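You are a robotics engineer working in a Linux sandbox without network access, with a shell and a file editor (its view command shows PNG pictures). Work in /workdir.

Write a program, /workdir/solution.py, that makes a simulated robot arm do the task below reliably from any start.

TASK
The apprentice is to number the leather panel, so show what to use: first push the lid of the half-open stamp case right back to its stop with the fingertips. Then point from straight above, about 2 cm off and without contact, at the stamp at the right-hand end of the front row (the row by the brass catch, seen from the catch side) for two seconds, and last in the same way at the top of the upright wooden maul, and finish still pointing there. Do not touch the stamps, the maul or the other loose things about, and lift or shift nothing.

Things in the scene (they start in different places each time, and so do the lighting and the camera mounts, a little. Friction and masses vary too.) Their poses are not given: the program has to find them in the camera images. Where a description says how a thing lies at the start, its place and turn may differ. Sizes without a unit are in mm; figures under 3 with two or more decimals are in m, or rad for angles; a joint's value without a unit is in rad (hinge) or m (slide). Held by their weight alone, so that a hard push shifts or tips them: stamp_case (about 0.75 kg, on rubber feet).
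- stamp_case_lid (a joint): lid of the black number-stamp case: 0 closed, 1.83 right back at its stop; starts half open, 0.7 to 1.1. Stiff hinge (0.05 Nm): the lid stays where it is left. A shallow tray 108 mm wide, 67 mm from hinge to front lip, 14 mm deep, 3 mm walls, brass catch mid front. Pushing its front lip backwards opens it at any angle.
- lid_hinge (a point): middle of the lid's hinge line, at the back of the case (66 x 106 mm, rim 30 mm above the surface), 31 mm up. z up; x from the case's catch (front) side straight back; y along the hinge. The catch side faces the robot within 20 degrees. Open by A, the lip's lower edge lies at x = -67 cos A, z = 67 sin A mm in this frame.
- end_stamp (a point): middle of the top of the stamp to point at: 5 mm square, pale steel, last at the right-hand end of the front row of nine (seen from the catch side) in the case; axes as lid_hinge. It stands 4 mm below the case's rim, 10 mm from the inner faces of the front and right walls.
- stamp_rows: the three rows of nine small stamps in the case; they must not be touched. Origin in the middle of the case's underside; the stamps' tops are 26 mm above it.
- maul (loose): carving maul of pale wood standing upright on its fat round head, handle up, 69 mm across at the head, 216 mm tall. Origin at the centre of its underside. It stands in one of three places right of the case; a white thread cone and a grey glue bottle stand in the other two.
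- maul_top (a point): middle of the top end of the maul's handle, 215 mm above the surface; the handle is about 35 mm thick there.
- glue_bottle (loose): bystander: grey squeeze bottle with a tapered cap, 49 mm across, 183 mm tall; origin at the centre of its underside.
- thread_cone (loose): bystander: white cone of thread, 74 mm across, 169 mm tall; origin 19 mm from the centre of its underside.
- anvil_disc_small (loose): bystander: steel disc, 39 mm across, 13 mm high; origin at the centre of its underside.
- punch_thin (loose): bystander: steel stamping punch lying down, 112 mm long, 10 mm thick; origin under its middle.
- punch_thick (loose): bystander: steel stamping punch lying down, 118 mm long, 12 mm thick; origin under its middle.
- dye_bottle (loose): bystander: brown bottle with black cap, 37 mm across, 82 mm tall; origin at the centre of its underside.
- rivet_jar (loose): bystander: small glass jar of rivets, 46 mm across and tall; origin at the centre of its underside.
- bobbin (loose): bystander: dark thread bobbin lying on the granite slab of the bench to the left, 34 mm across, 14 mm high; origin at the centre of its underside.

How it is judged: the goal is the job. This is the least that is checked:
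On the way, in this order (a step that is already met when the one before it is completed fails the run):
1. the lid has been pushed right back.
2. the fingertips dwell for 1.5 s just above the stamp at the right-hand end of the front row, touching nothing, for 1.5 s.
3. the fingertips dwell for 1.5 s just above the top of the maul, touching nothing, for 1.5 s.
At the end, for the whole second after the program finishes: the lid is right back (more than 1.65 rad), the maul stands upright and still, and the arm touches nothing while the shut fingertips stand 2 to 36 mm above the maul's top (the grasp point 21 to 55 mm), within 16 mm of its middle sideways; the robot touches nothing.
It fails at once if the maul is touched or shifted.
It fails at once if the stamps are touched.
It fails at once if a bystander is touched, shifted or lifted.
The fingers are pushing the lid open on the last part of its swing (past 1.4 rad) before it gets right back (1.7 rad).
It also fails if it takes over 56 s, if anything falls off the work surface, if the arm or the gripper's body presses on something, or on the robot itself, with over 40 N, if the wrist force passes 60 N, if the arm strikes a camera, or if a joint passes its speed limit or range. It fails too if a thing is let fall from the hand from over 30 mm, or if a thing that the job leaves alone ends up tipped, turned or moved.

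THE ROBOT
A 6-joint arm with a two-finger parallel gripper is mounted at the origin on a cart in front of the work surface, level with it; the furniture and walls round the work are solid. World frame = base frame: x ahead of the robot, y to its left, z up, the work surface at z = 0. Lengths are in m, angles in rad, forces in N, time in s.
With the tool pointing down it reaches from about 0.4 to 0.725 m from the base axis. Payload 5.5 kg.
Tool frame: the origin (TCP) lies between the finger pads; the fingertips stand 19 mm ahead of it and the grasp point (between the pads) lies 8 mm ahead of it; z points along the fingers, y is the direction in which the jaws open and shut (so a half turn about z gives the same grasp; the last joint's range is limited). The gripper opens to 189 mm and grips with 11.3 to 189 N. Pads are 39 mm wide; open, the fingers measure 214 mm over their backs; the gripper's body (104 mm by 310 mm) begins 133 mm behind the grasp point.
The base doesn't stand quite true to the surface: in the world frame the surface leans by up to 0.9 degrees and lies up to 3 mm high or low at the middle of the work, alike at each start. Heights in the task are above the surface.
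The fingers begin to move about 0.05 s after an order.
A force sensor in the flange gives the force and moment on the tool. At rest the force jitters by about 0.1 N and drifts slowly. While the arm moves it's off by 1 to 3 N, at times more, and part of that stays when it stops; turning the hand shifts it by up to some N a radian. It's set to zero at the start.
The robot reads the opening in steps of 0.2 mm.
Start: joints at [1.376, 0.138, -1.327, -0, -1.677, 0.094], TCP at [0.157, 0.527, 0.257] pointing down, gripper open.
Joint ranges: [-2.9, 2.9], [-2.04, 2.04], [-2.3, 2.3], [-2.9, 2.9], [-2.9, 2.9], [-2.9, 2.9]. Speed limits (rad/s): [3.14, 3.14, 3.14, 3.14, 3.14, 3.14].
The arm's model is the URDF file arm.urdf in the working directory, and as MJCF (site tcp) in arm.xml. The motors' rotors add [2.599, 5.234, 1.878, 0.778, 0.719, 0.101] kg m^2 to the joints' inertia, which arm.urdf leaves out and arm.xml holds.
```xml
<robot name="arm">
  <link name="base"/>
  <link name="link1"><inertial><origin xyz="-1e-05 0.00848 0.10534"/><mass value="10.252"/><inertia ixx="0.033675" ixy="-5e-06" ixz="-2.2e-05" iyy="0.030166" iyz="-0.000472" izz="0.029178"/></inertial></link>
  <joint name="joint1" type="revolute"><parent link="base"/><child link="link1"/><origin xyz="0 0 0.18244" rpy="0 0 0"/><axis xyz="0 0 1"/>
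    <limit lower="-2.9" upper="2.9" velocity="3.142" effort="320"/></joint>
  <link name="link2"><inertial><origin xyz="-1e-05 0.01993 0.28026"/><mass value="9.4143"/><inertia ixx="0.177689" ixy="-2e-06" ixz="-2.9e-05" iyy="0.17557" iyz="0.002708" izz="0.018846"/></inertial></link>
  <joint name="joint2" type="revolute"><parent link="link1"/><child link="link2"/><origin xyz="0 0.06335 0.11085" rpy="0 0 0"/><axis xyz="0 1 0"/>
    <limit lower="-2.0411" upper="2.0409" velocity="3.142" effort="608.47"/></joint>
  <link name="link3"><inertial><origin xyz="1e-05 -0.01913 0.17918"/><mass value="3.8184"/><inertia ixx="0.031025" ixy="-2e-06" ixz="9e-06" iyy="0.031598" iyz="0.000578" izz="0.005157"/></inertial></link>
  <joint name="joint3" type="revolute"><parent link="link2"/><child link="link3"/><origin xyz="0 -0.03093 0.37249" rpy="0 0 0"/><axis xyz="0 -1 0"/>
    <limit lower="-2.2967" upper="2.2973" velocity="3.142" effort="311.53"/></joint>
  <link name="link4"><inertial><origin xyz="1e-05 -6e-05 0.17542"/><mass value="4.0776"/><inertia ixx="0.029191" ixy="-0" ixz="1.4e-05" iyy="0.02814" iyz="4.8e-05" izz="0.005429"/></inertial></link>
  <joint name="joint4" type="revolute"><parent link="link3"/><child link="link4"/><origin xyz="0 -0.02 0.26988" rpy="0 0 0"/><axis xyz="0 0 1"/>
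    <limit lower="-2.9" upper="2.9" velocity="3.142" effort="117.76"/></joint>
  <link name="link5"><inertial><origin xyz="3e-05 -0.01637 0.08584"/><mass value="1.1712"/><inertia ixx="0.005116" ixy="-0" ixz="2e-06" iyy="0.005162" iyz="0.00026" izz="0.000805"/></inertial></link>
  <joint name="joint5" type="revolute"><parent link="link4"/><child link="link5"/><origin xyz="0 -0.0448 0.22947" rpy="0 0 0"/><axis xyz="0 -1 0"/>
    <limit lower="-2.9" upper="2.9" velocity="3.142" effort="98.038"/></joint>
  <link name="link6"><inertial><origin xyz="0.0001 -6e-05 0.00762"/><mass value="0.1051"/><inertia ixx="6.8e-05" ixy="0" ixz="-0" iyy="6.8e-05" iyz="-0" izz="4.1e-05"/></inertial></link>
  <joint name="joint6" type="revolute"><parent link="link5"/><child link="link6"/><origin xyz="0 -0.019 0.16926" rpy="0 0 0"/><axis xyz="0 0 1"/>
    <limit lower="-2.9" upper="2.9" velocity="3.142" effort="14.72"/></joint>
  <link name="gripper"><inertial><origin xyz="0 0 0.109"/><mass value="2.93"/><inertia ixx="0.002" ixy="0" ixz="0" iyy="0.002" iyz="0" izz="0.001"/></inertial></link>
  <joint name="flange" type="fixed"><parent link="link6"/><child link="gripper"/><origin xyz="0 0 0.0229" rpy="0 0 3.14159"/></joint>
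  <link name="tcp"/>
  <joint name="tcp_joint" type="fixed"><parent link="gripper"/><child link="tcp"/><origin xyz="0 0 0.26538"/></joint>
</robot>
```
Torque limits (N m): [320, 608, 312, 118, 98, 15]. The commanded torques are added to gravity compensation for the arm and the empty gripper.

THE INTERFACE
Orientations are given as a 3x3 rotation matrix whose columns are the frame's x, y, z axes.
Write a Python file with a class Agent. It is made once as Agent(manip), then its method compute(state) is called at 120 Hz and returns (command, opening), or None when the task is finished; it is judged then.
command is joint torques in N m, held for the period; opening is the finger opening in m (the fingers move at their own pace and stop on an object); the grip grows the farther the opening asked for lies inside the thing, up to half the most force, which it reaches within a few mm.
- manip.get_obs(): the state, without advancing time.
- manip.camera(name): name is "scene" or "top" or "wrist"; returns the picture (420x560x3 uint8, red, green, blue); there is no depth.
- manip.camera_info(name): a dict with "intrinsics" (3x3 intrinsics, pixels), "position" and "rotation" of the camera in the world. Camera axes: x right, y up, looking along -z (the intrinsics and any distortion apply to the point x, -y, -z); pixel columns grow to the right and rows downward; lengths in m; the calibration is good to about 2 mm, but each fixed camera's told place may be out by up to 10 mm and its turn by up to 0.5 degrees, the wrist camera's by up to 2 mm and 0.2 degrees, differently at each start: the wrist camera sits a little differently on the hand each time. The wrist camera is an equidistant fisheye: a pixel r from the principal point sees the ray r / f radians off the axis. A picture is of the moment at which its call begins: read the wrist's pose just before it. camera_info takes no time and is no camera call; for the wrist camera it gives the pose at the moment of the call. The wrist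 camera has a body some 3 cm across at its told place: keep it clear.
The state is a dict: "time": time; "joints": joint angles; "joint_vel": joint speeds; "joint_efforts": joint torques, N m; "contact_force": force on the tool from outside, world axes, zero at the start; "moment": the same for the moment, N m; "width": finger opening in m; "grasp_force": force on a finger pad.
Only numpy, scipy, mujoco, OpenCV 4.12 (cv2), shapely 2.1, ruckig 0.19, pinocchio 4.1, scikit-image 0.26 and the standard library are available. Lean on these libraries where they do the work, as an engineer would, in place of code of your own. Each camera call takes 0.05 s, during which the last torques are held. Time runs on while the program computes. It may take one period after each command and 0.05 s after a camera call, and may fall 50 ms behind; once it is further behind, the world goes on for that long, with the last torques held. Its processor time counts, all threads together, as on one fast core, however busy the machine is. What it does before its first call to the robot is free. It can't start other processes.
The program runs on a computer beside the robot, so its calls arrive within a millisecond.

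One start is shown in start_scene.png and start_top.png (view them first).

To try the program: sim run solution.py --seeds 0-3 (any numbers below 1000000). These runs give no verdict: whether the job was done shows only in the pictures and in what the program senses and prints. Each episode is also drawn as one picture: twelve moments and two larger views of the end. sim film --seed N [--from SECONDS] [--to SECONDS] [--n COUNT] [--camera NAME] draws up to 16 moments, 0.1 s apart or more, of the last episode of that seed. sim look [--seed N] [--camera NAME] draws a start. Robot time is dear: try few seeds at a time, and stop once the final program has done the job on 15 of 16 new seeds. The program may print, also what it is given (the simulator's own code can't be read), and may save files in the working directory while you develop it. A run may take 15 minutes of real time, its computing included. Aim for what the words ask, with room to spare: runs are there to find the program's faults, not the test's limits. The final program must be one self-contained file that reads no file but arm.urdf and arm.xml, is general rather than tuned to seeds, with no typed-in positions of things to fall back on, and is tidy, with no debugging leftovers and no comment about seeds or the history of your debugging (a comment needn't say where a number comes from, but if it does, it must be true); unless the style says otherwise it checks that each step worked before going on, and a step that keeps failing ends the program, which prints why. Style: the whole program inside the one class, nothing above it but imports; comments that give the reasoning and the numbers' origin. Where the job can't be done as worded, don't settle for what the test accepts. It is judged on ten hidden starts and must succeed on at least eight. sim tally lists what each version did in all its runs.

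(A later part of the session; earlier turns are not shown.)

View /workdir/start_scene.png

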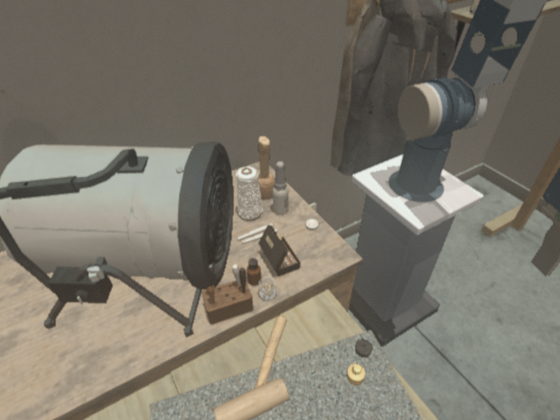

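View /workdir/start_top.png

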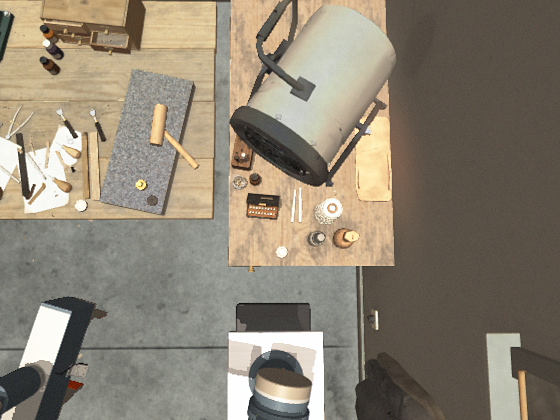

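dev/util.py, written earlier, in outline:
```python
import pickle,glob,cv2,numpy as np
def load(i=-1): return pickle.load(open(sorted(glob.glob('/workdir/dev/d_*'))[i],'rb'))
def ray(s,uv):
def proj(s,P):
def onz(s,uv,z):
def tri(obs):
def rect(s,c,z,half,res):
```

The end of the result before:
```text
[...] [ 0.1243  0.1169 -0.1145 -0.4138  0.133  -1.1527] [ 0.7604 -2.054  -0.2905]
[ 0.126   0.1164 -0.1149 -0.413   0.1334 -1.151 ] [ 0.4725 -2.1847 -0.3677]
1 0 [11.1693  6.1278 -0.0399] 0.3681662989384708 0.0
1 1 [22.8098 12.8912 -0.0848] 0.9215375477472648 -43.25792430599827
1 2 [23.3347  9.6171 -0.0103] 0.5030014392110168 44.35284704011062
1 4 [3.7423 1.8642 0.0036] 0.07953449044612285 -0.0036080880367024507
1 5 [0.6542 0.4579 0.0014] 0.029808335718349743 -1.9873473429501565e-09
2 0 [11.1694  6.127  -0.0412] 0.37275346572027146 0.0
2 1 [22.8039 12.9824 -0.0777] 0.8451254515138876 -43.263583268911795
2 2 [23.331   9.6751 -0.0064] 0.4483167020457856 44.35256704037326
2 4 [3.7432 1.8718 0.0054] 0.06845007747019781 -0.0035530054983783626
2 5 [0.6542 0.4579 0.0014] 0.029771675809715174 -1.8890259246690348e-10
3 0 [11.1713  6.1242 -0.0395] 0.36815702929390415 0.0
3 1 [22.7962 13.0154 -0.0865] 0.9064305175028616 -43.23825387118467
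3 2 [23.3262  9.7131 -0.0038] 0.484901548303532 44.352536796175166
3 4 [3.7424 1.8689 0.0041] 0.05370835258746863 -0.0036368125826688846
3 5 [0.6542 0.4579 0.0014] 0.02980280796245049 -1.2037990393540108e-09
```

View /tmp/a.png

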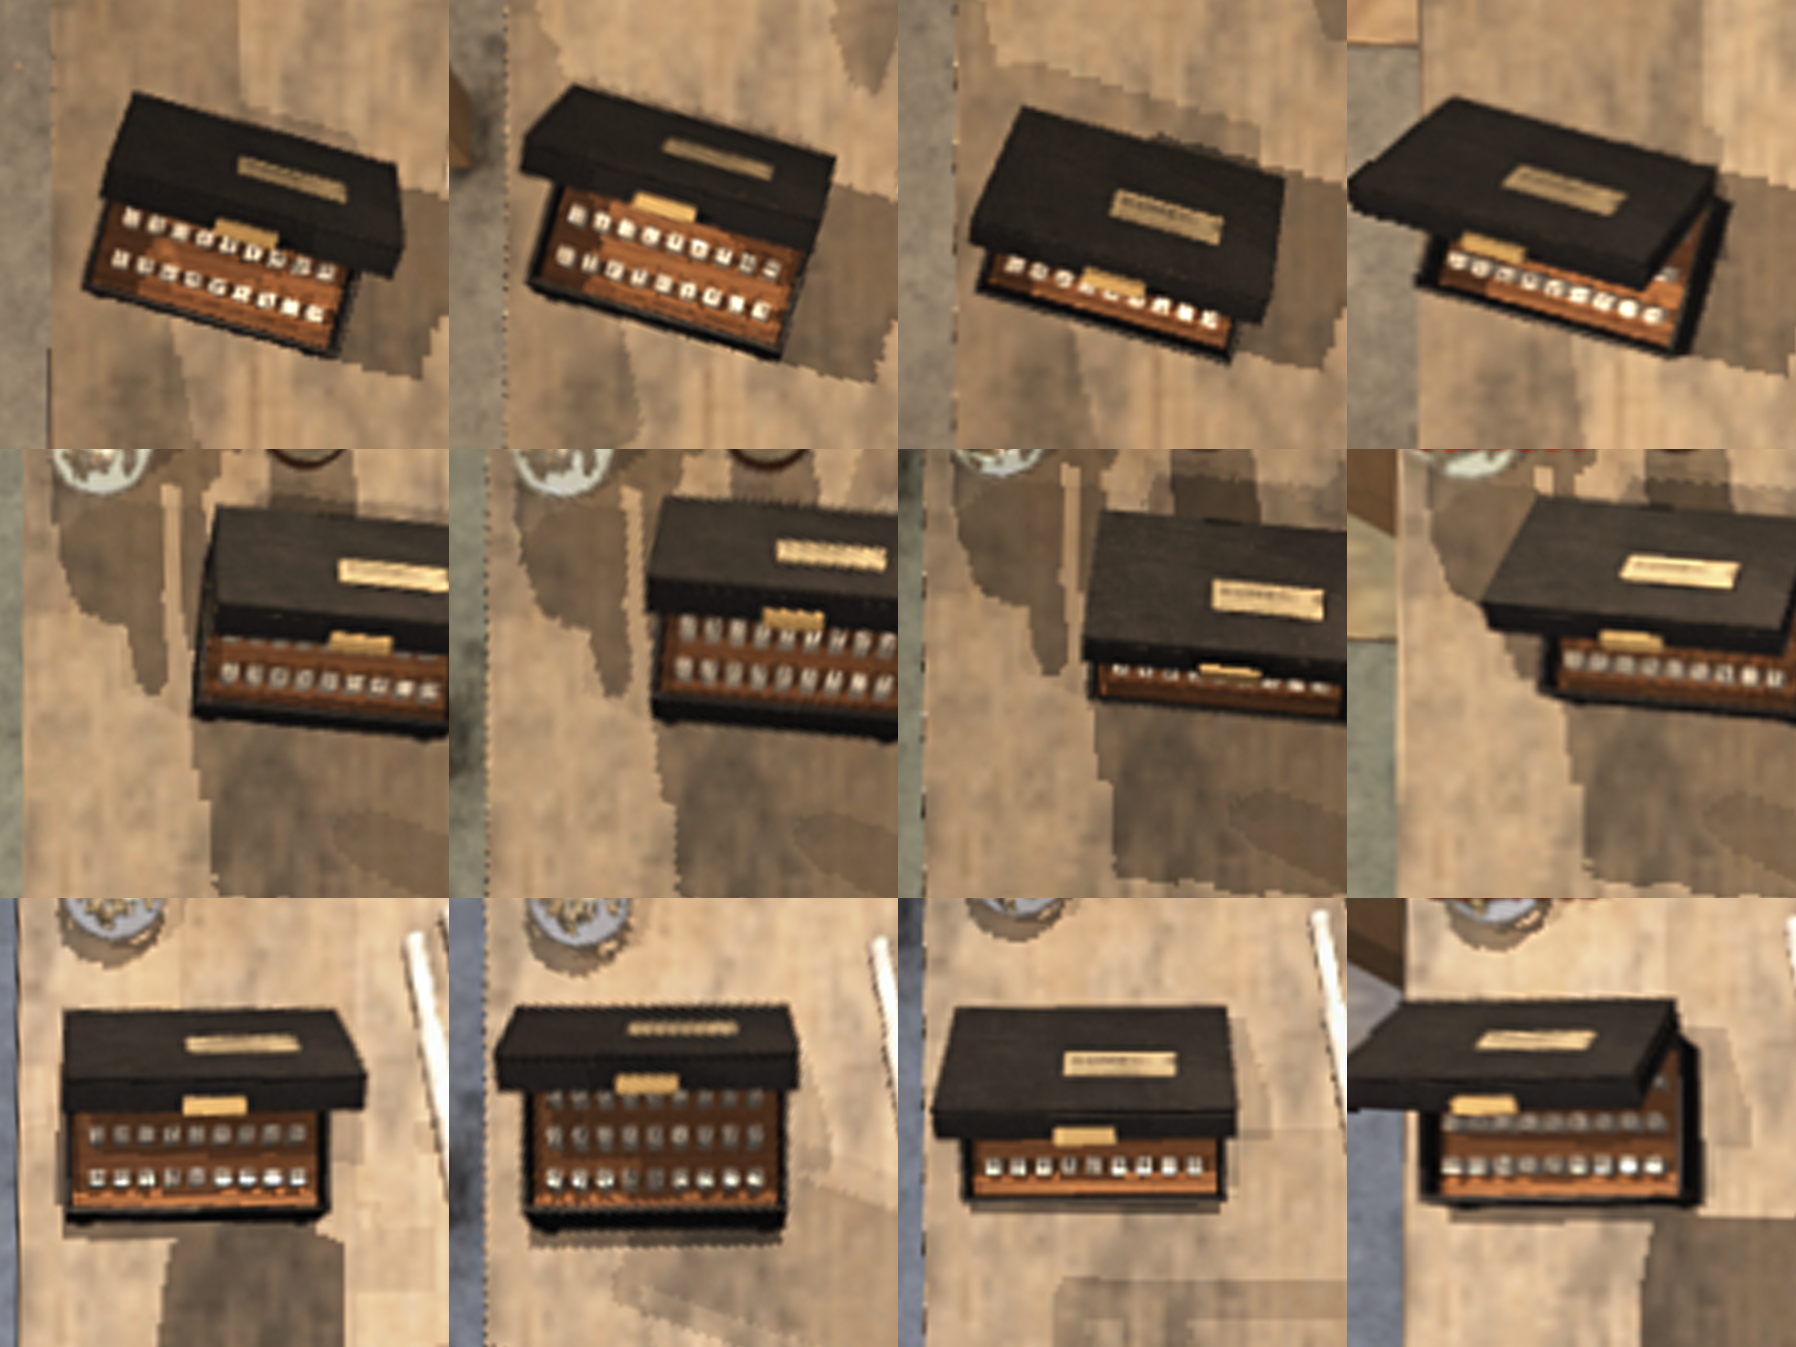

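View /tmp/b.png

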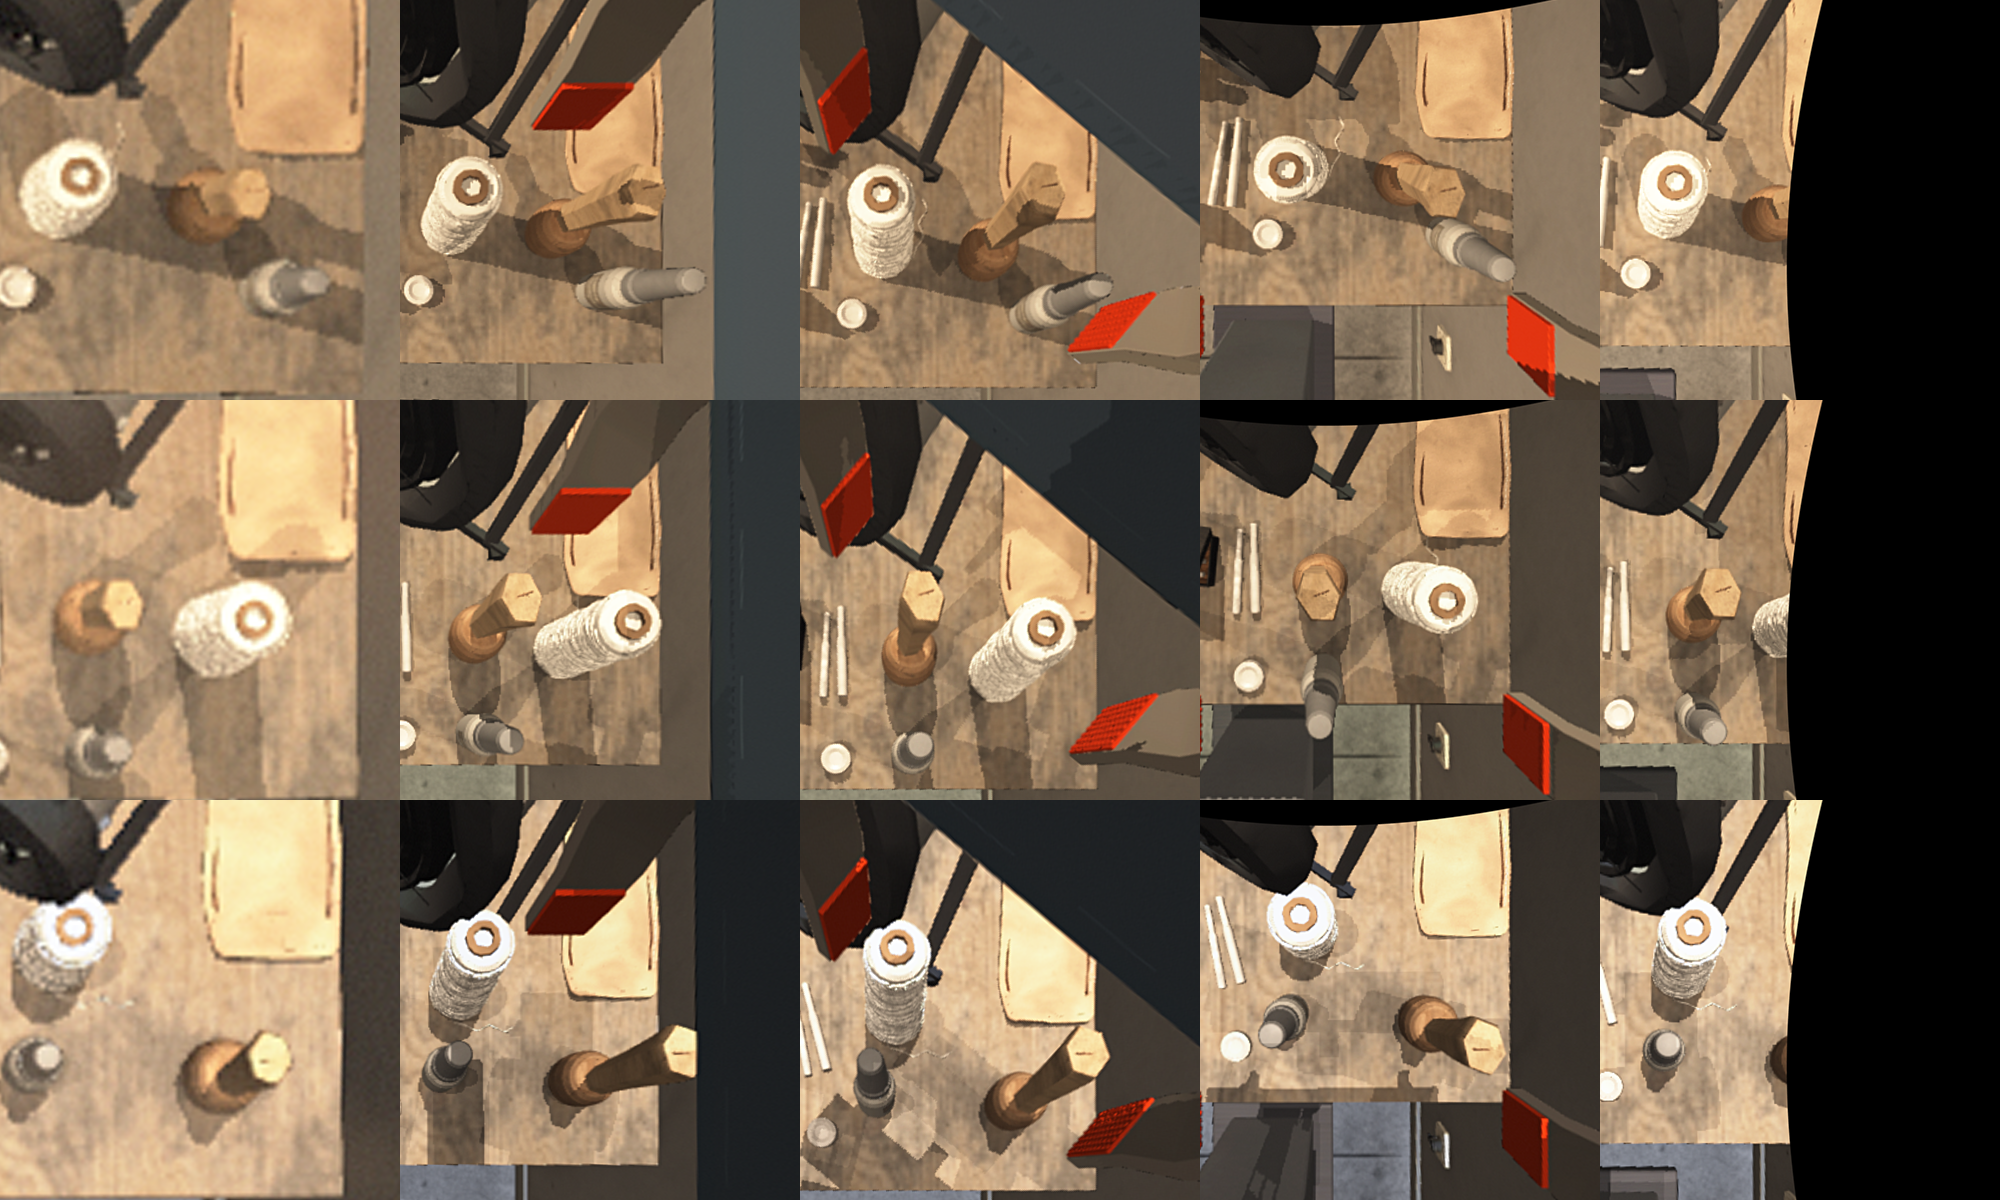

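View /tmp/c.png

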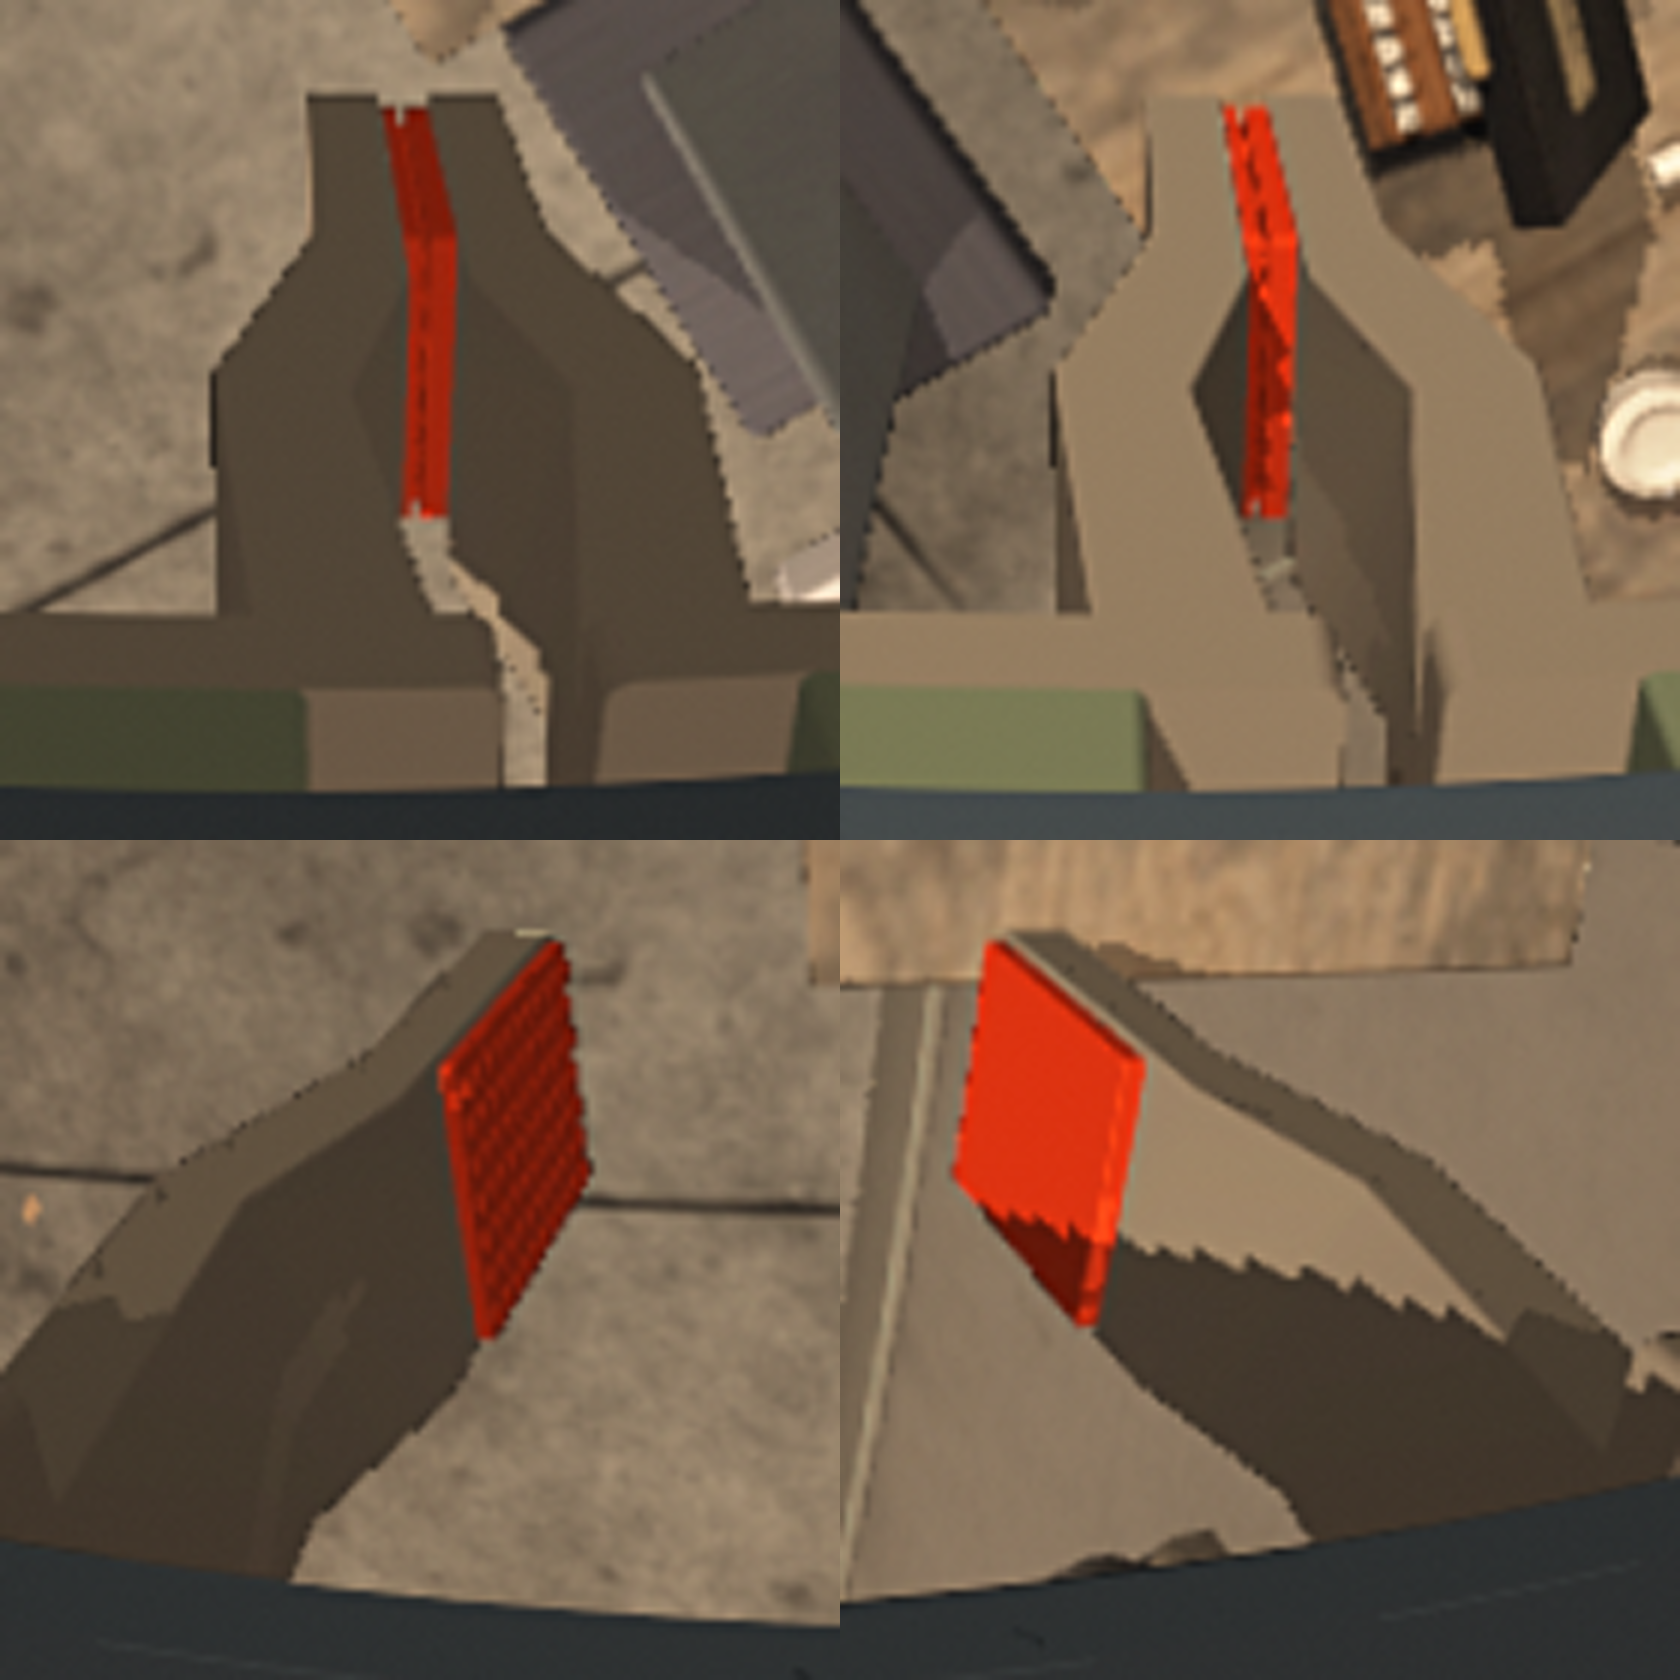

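```bash
cd /workdir/dev; cat > m.py <<'E'
from util import *
I=[]
for k,c in zip((1,2,3),[(.531,-.258),(.523,-.157),(.483,-.281)]):
    S=load(k)['shots']
    I+=[rect(S[i],c,.215,.035,.00016) for i in (3,4,7,6)]
mosaic(I,4)
J=[]
for k in (1,2,3):
    S=load(k)['shots']
    for i in (0,3,7,6):
        im=cv2.GaussianBlur(S[i]['im'].astype('f4'),(0,0),.7)+4
        f=np.log(im[...,0]/im[...,2]); uv=proj(S[i],np.c_[np.random.uniform(.4,.62,500),np.random.uniform(-.35,.12,500),np.zeros(500)]).astype(int).clip(0,[559,419]); m=np.median(f[uv[:,1],uv[:,0]]);print(m)
        J.append(cv2.applyColorMap(np.clip((f/m)*127,0,255).astype('u1'),cv2.COLORMAP_TURBO)[...,::-1])
mosaic(J,4,'/tmp/b.png')
S=load(1)['shots'];s=S[9];p,R=s['tcp']
for uv in [(307,95),(498,96),(312,238),(550,235),(215,370),(697,365),(250,613),(750,600),(305,690)]:
    d=R.T@ray(s,[235+(uv[0]+.5)/6-.5,200+(uv[1]+.5)/6-.5])[0];o=R.T@(s['info']['position']-p)
    print(uv,o+d*(.0205-o[0])/d[0], o+d*(.019-o[2])/d[2])
for uv in [(173,1141-840+0),(443,1141-840+0),(165,1165-840)]:
    d=R.T@ray(s,uv)[0];o=R.T@(s['info']['position']-p);print(uv,o+d*(.0205-o[0])/d[0])
K=[]
x=np.array([.7062,-.0047,.2142,-.5937,0,.1708])
n=np.array([np.cos(x[3]),np.sin(x[3]),0]);a=np.cross(n,[0,0,1]);t=np.linspace(0,6.28,100)[:,None]
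for i in (2,3,8,7,0,1):
    im=(255*(S[i]['im']/255)**.6).astype('u1');im=cv2.resize(im,None,fx=1.2,fy=1.2)
    for dd in (0,.05):
      for u in proj(S[i],x[:3]+dd*n+x[5]*(a*np.cos(t)+np.array([0,0,1])*np.sin(t))): cv2.circle(im,tuple((u*1.2).astype(int).tolist()),1,(0,255,0) if dd else (255,0,0),-1)
    for u in proj(S[i],np.c_[np.linspace(0,1,50),np.full(50,-.46),np.full(50,-.7)]): cv2.circle(im,tuple((u*1.2).astype(int).tolist()),1,(0,0,255),-1)
    K.append(im)
mosaic(K,3,'/tmp/c.png')
print('socket',tri([(S[2],(186,289)),(S[4],(1262-1120,112)),(S[7],(1483-1120,674-420)),(S[5],(100,518-420))]))
E
python m.py
```

View /tmp/a.png

View /tmp/b.png

View /tmp/c.png

```text
0.4443949
0.47930583
0.47568208
0.47482044
0.42203993
0.43629384
0.448133
0.4574348
0.37488872
0.37784976
0.3681363
0.37028214
(307, 95) [ 0.0205 -0.0126  0.0104] [ 0.0176 -0.0125  0.019 ]
(498, 96) [0.0205 0.0118 0.0098] [0.0174 0.0129 0.019 ]
(312, 238) [ 0.0205 -0.0129 -0.037 ] [-0.0028 -0.0116  0.019 ]
(550, 235) [ 0.0205  0.0122 -0.0366] [-0.0026  0.0208  0.019 ]
(215, 370) [ 0.0205 -0.0222 -0.0679] [-0.0228 -0.025   0.019 ]
(697, 365) [ 0.0205  0.0216 -0.0681] [-0.0229  0.043   0.019 ]
(250, 613) [ 0.0205 -0.0187 -0.1074] [-0.0635 -0.0203  0.019 ]
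(750, 600) [ 0.0205  0.0177 -0.1073] [-0.0634  0.0551  0.019 ]
(305, 690) [ 0.0205 -0.0149 -0.1169] [-0.0778 -0.012   0.019 ]
(173, 301) [ 0.0205 -0.064  -0.1097]
(443, 301) [ 0.0205  0.0561 -0.1138]
(165, 325) [ 0.0205 -0.0622 -0.1273]
socket [ 0.1263 -0.4284 -0.3876]
```

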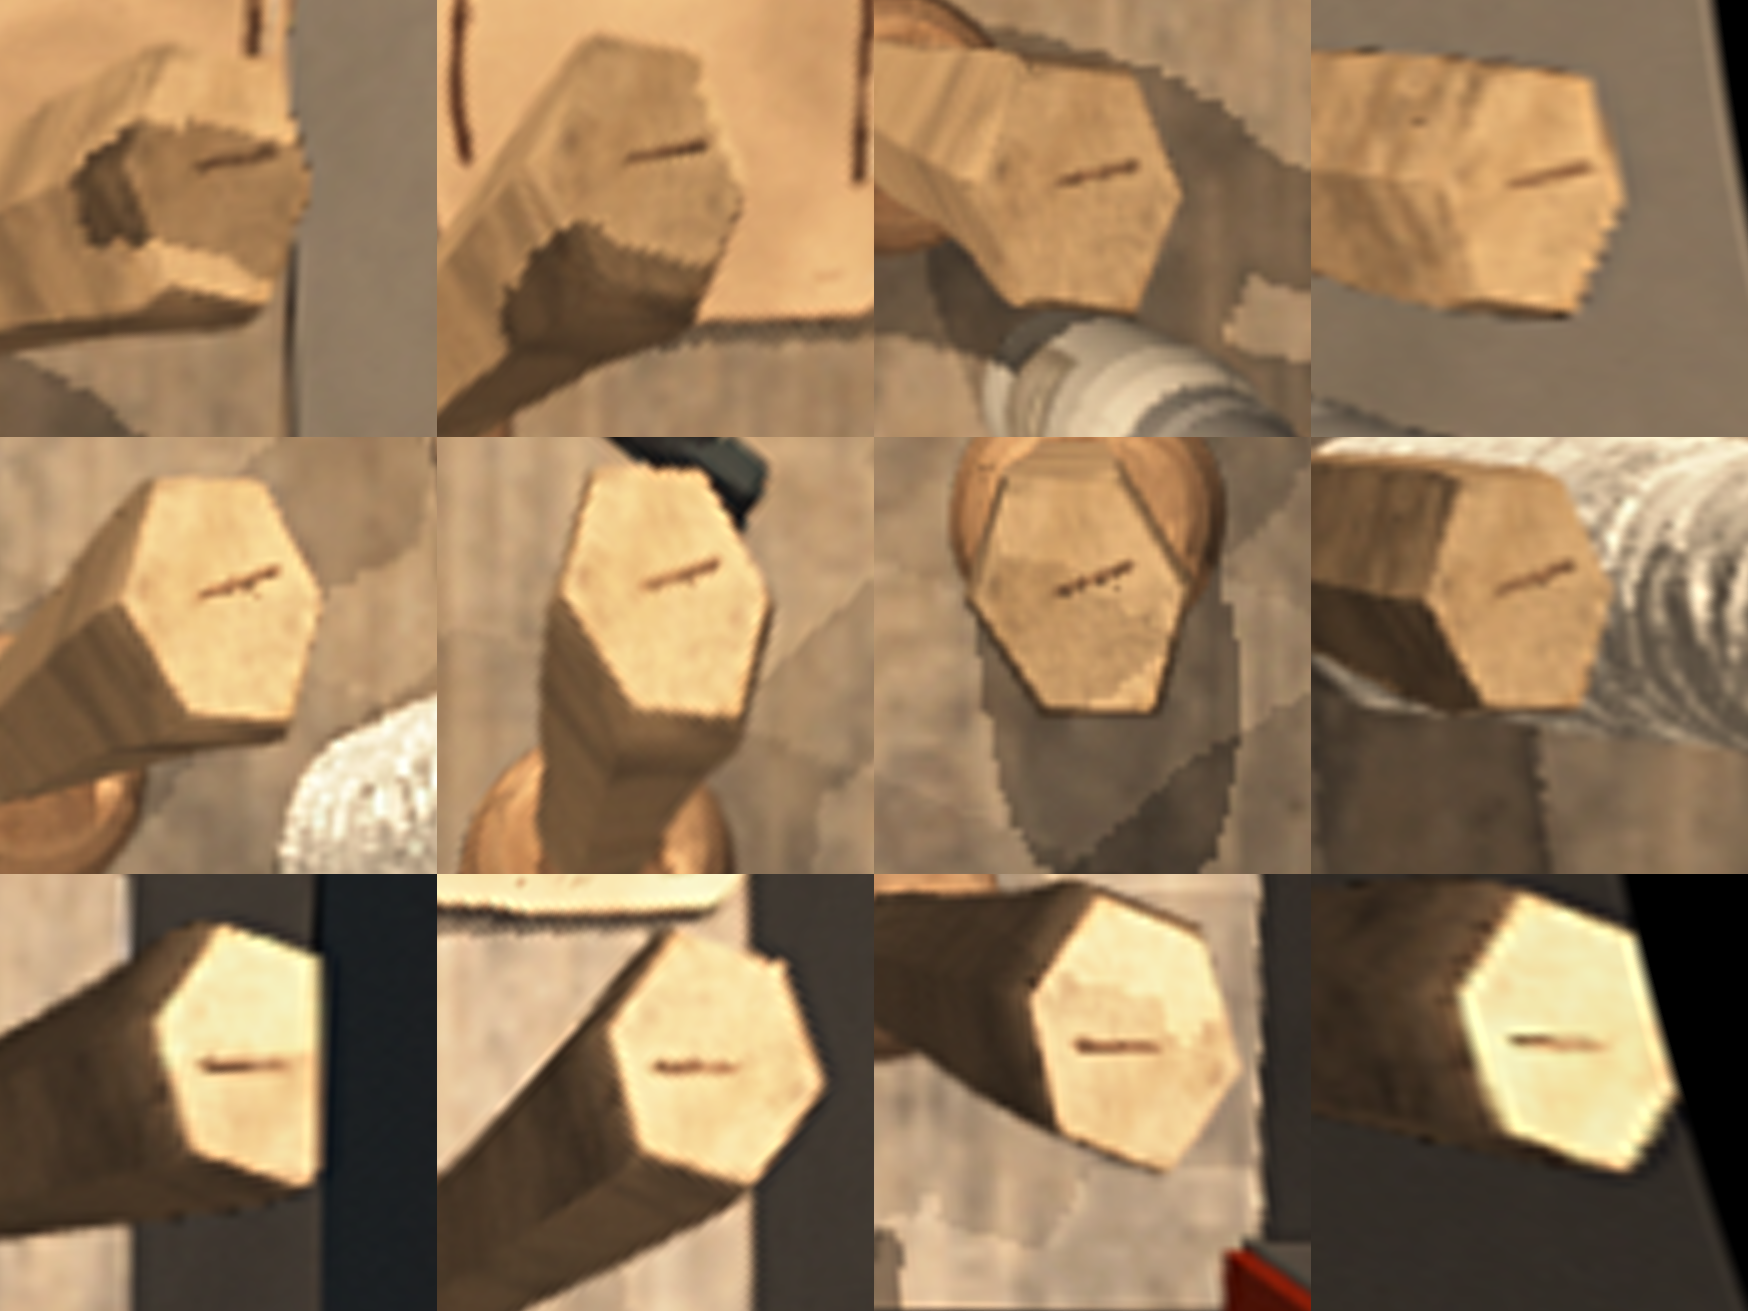

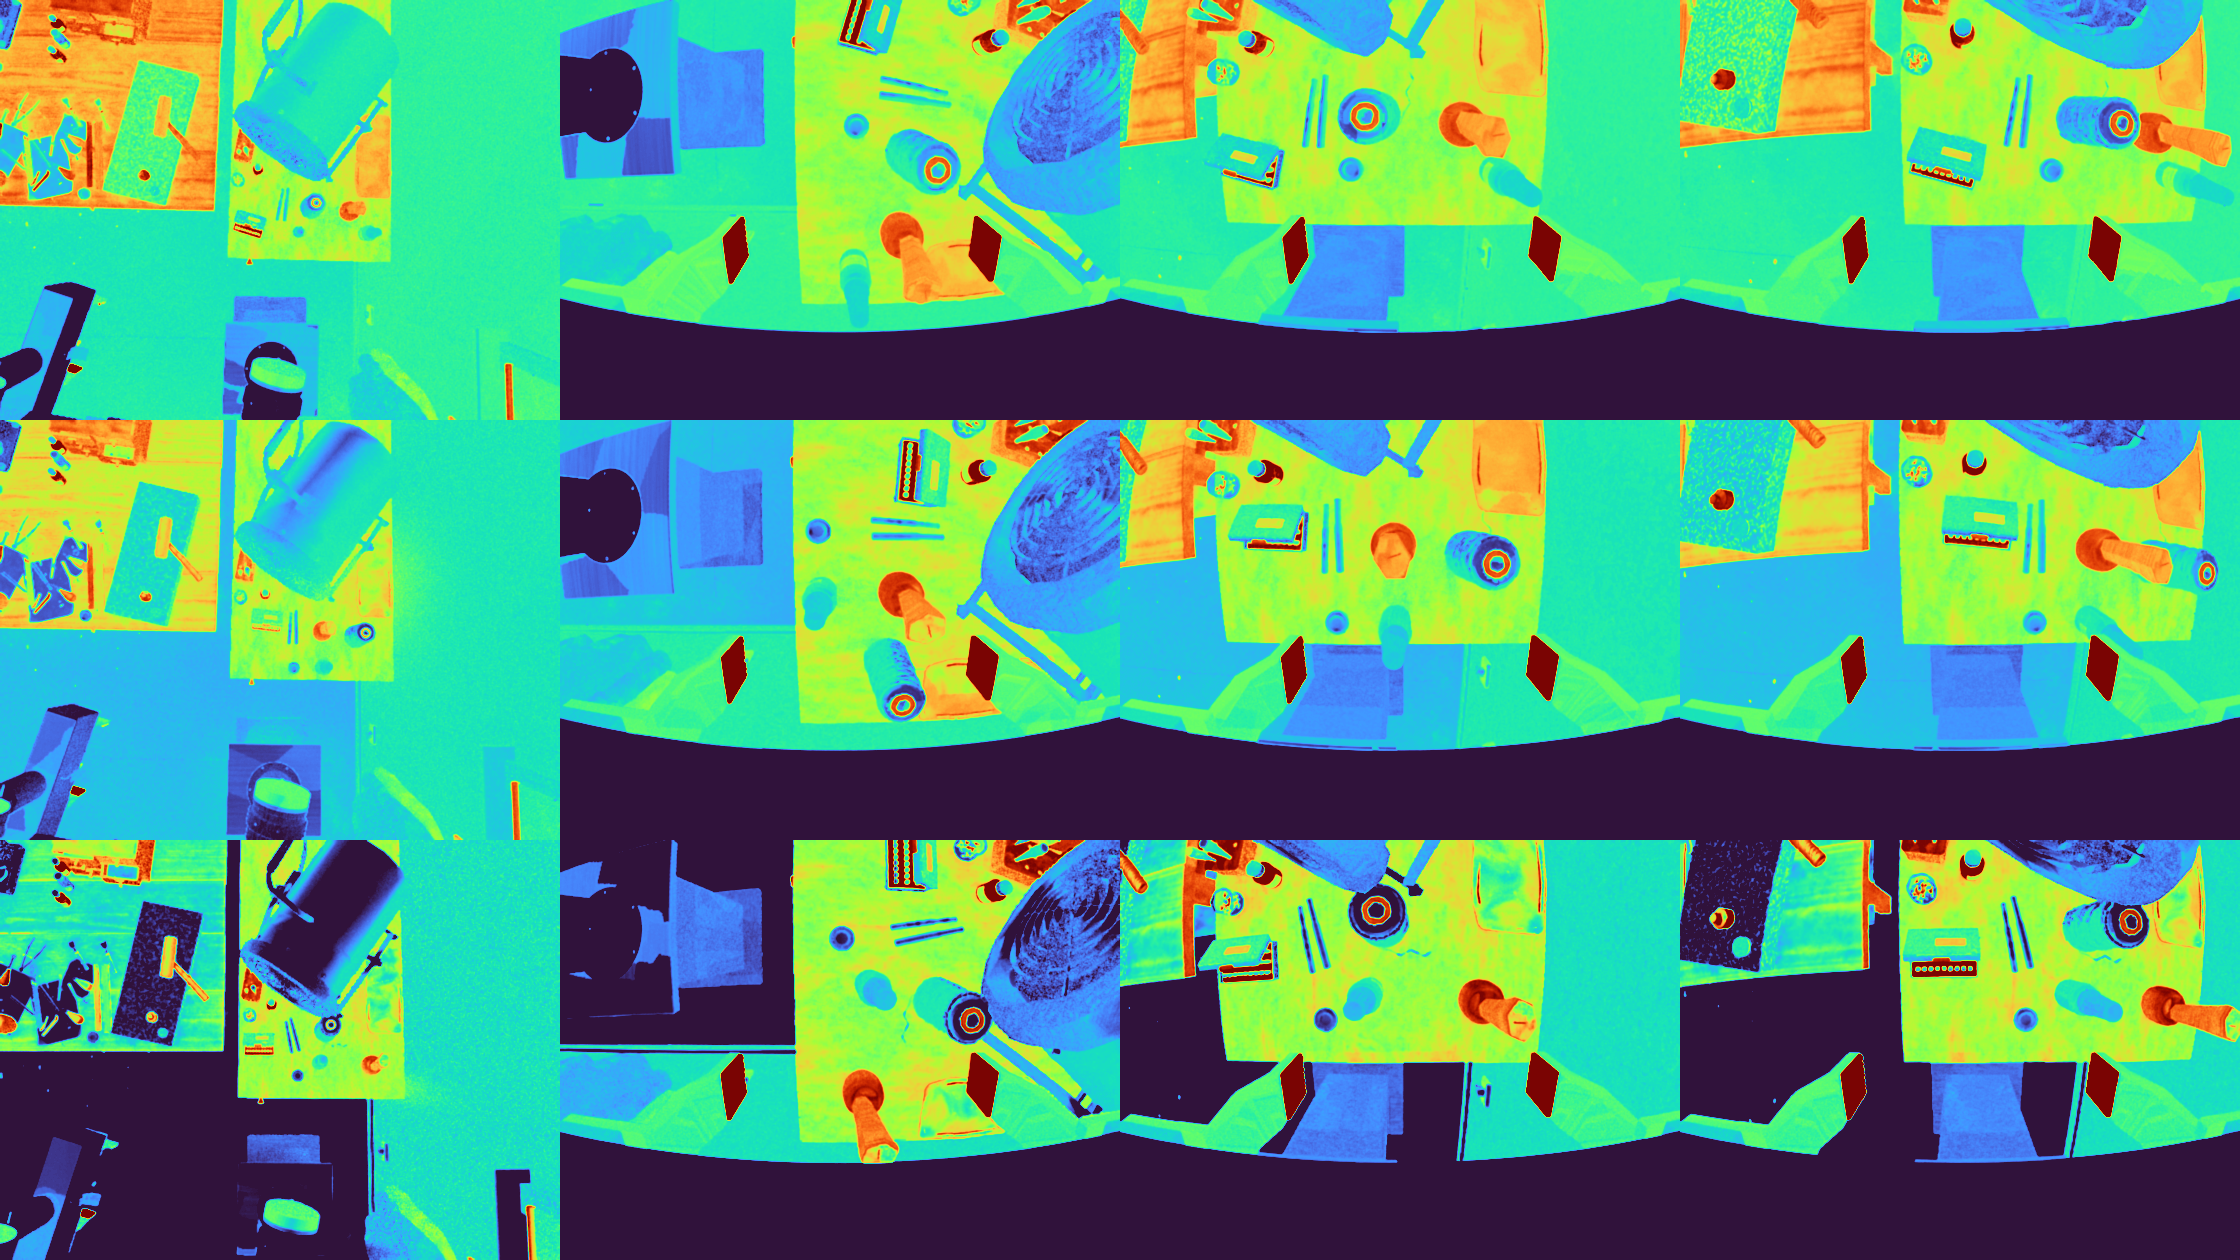

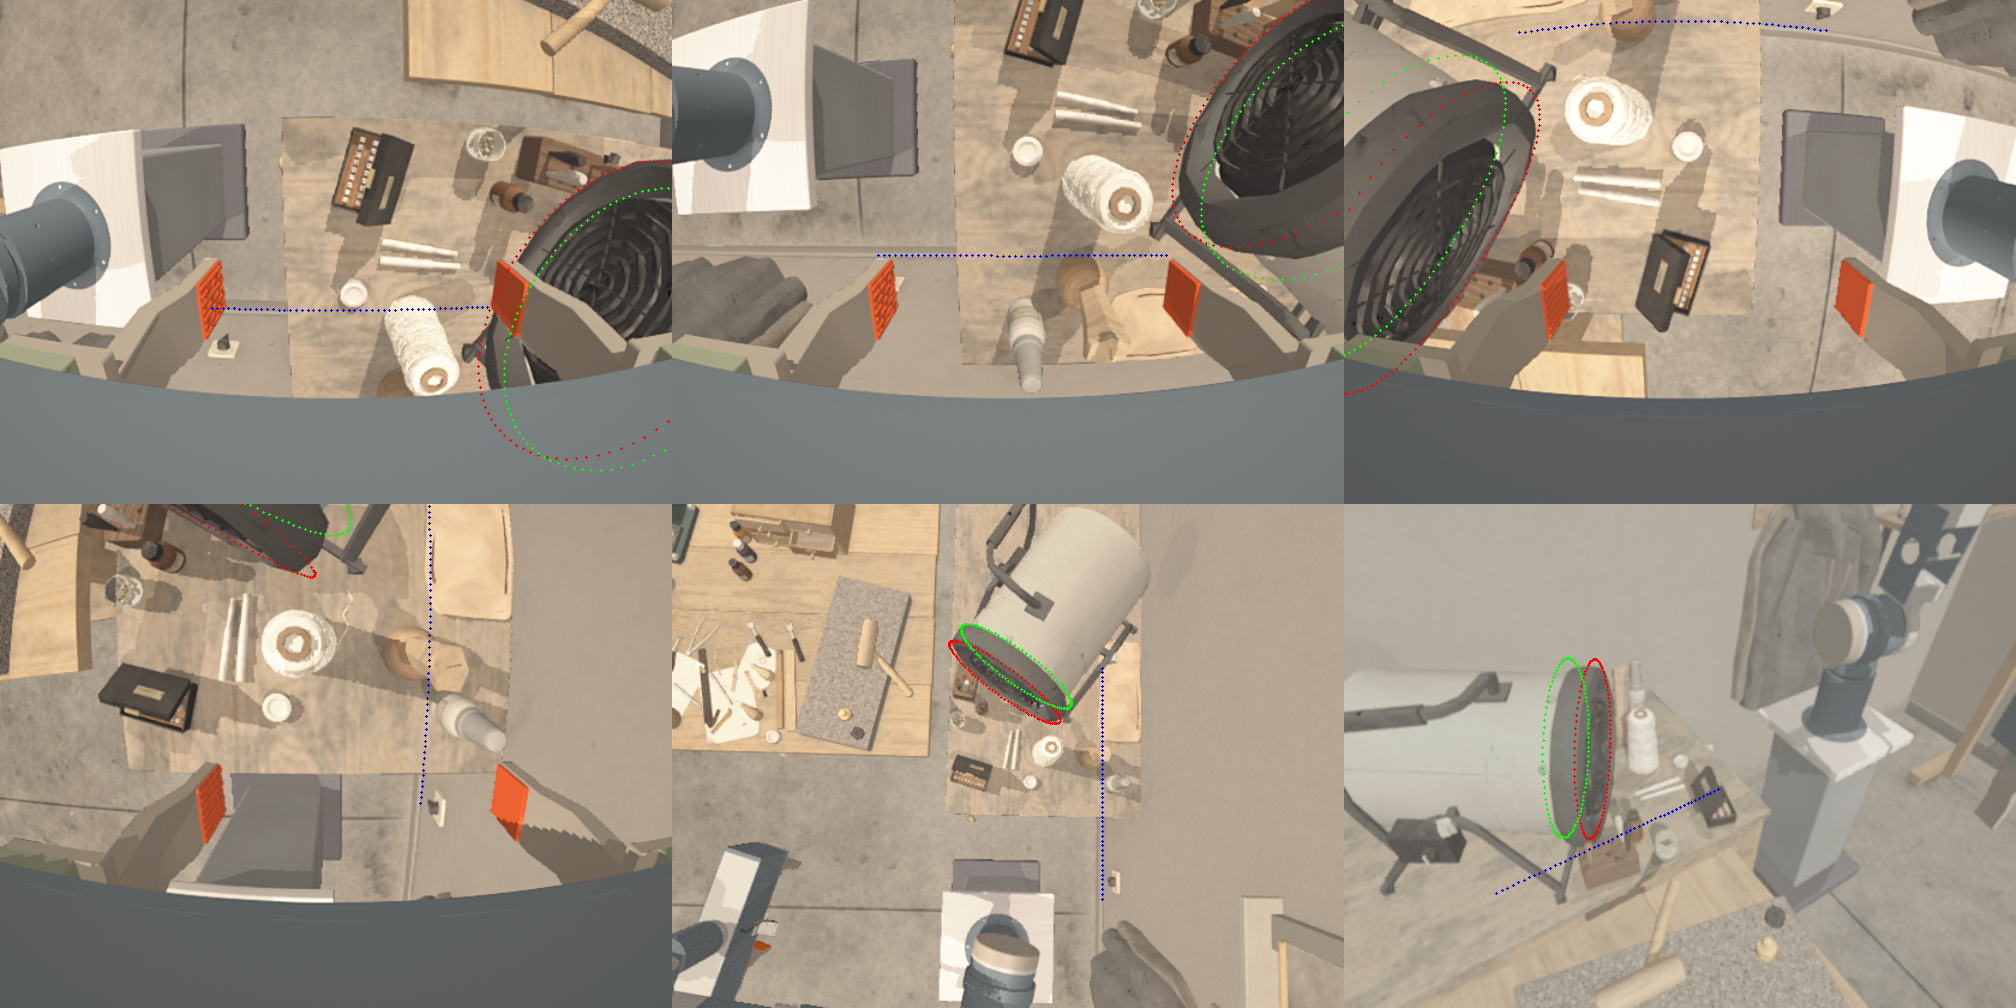

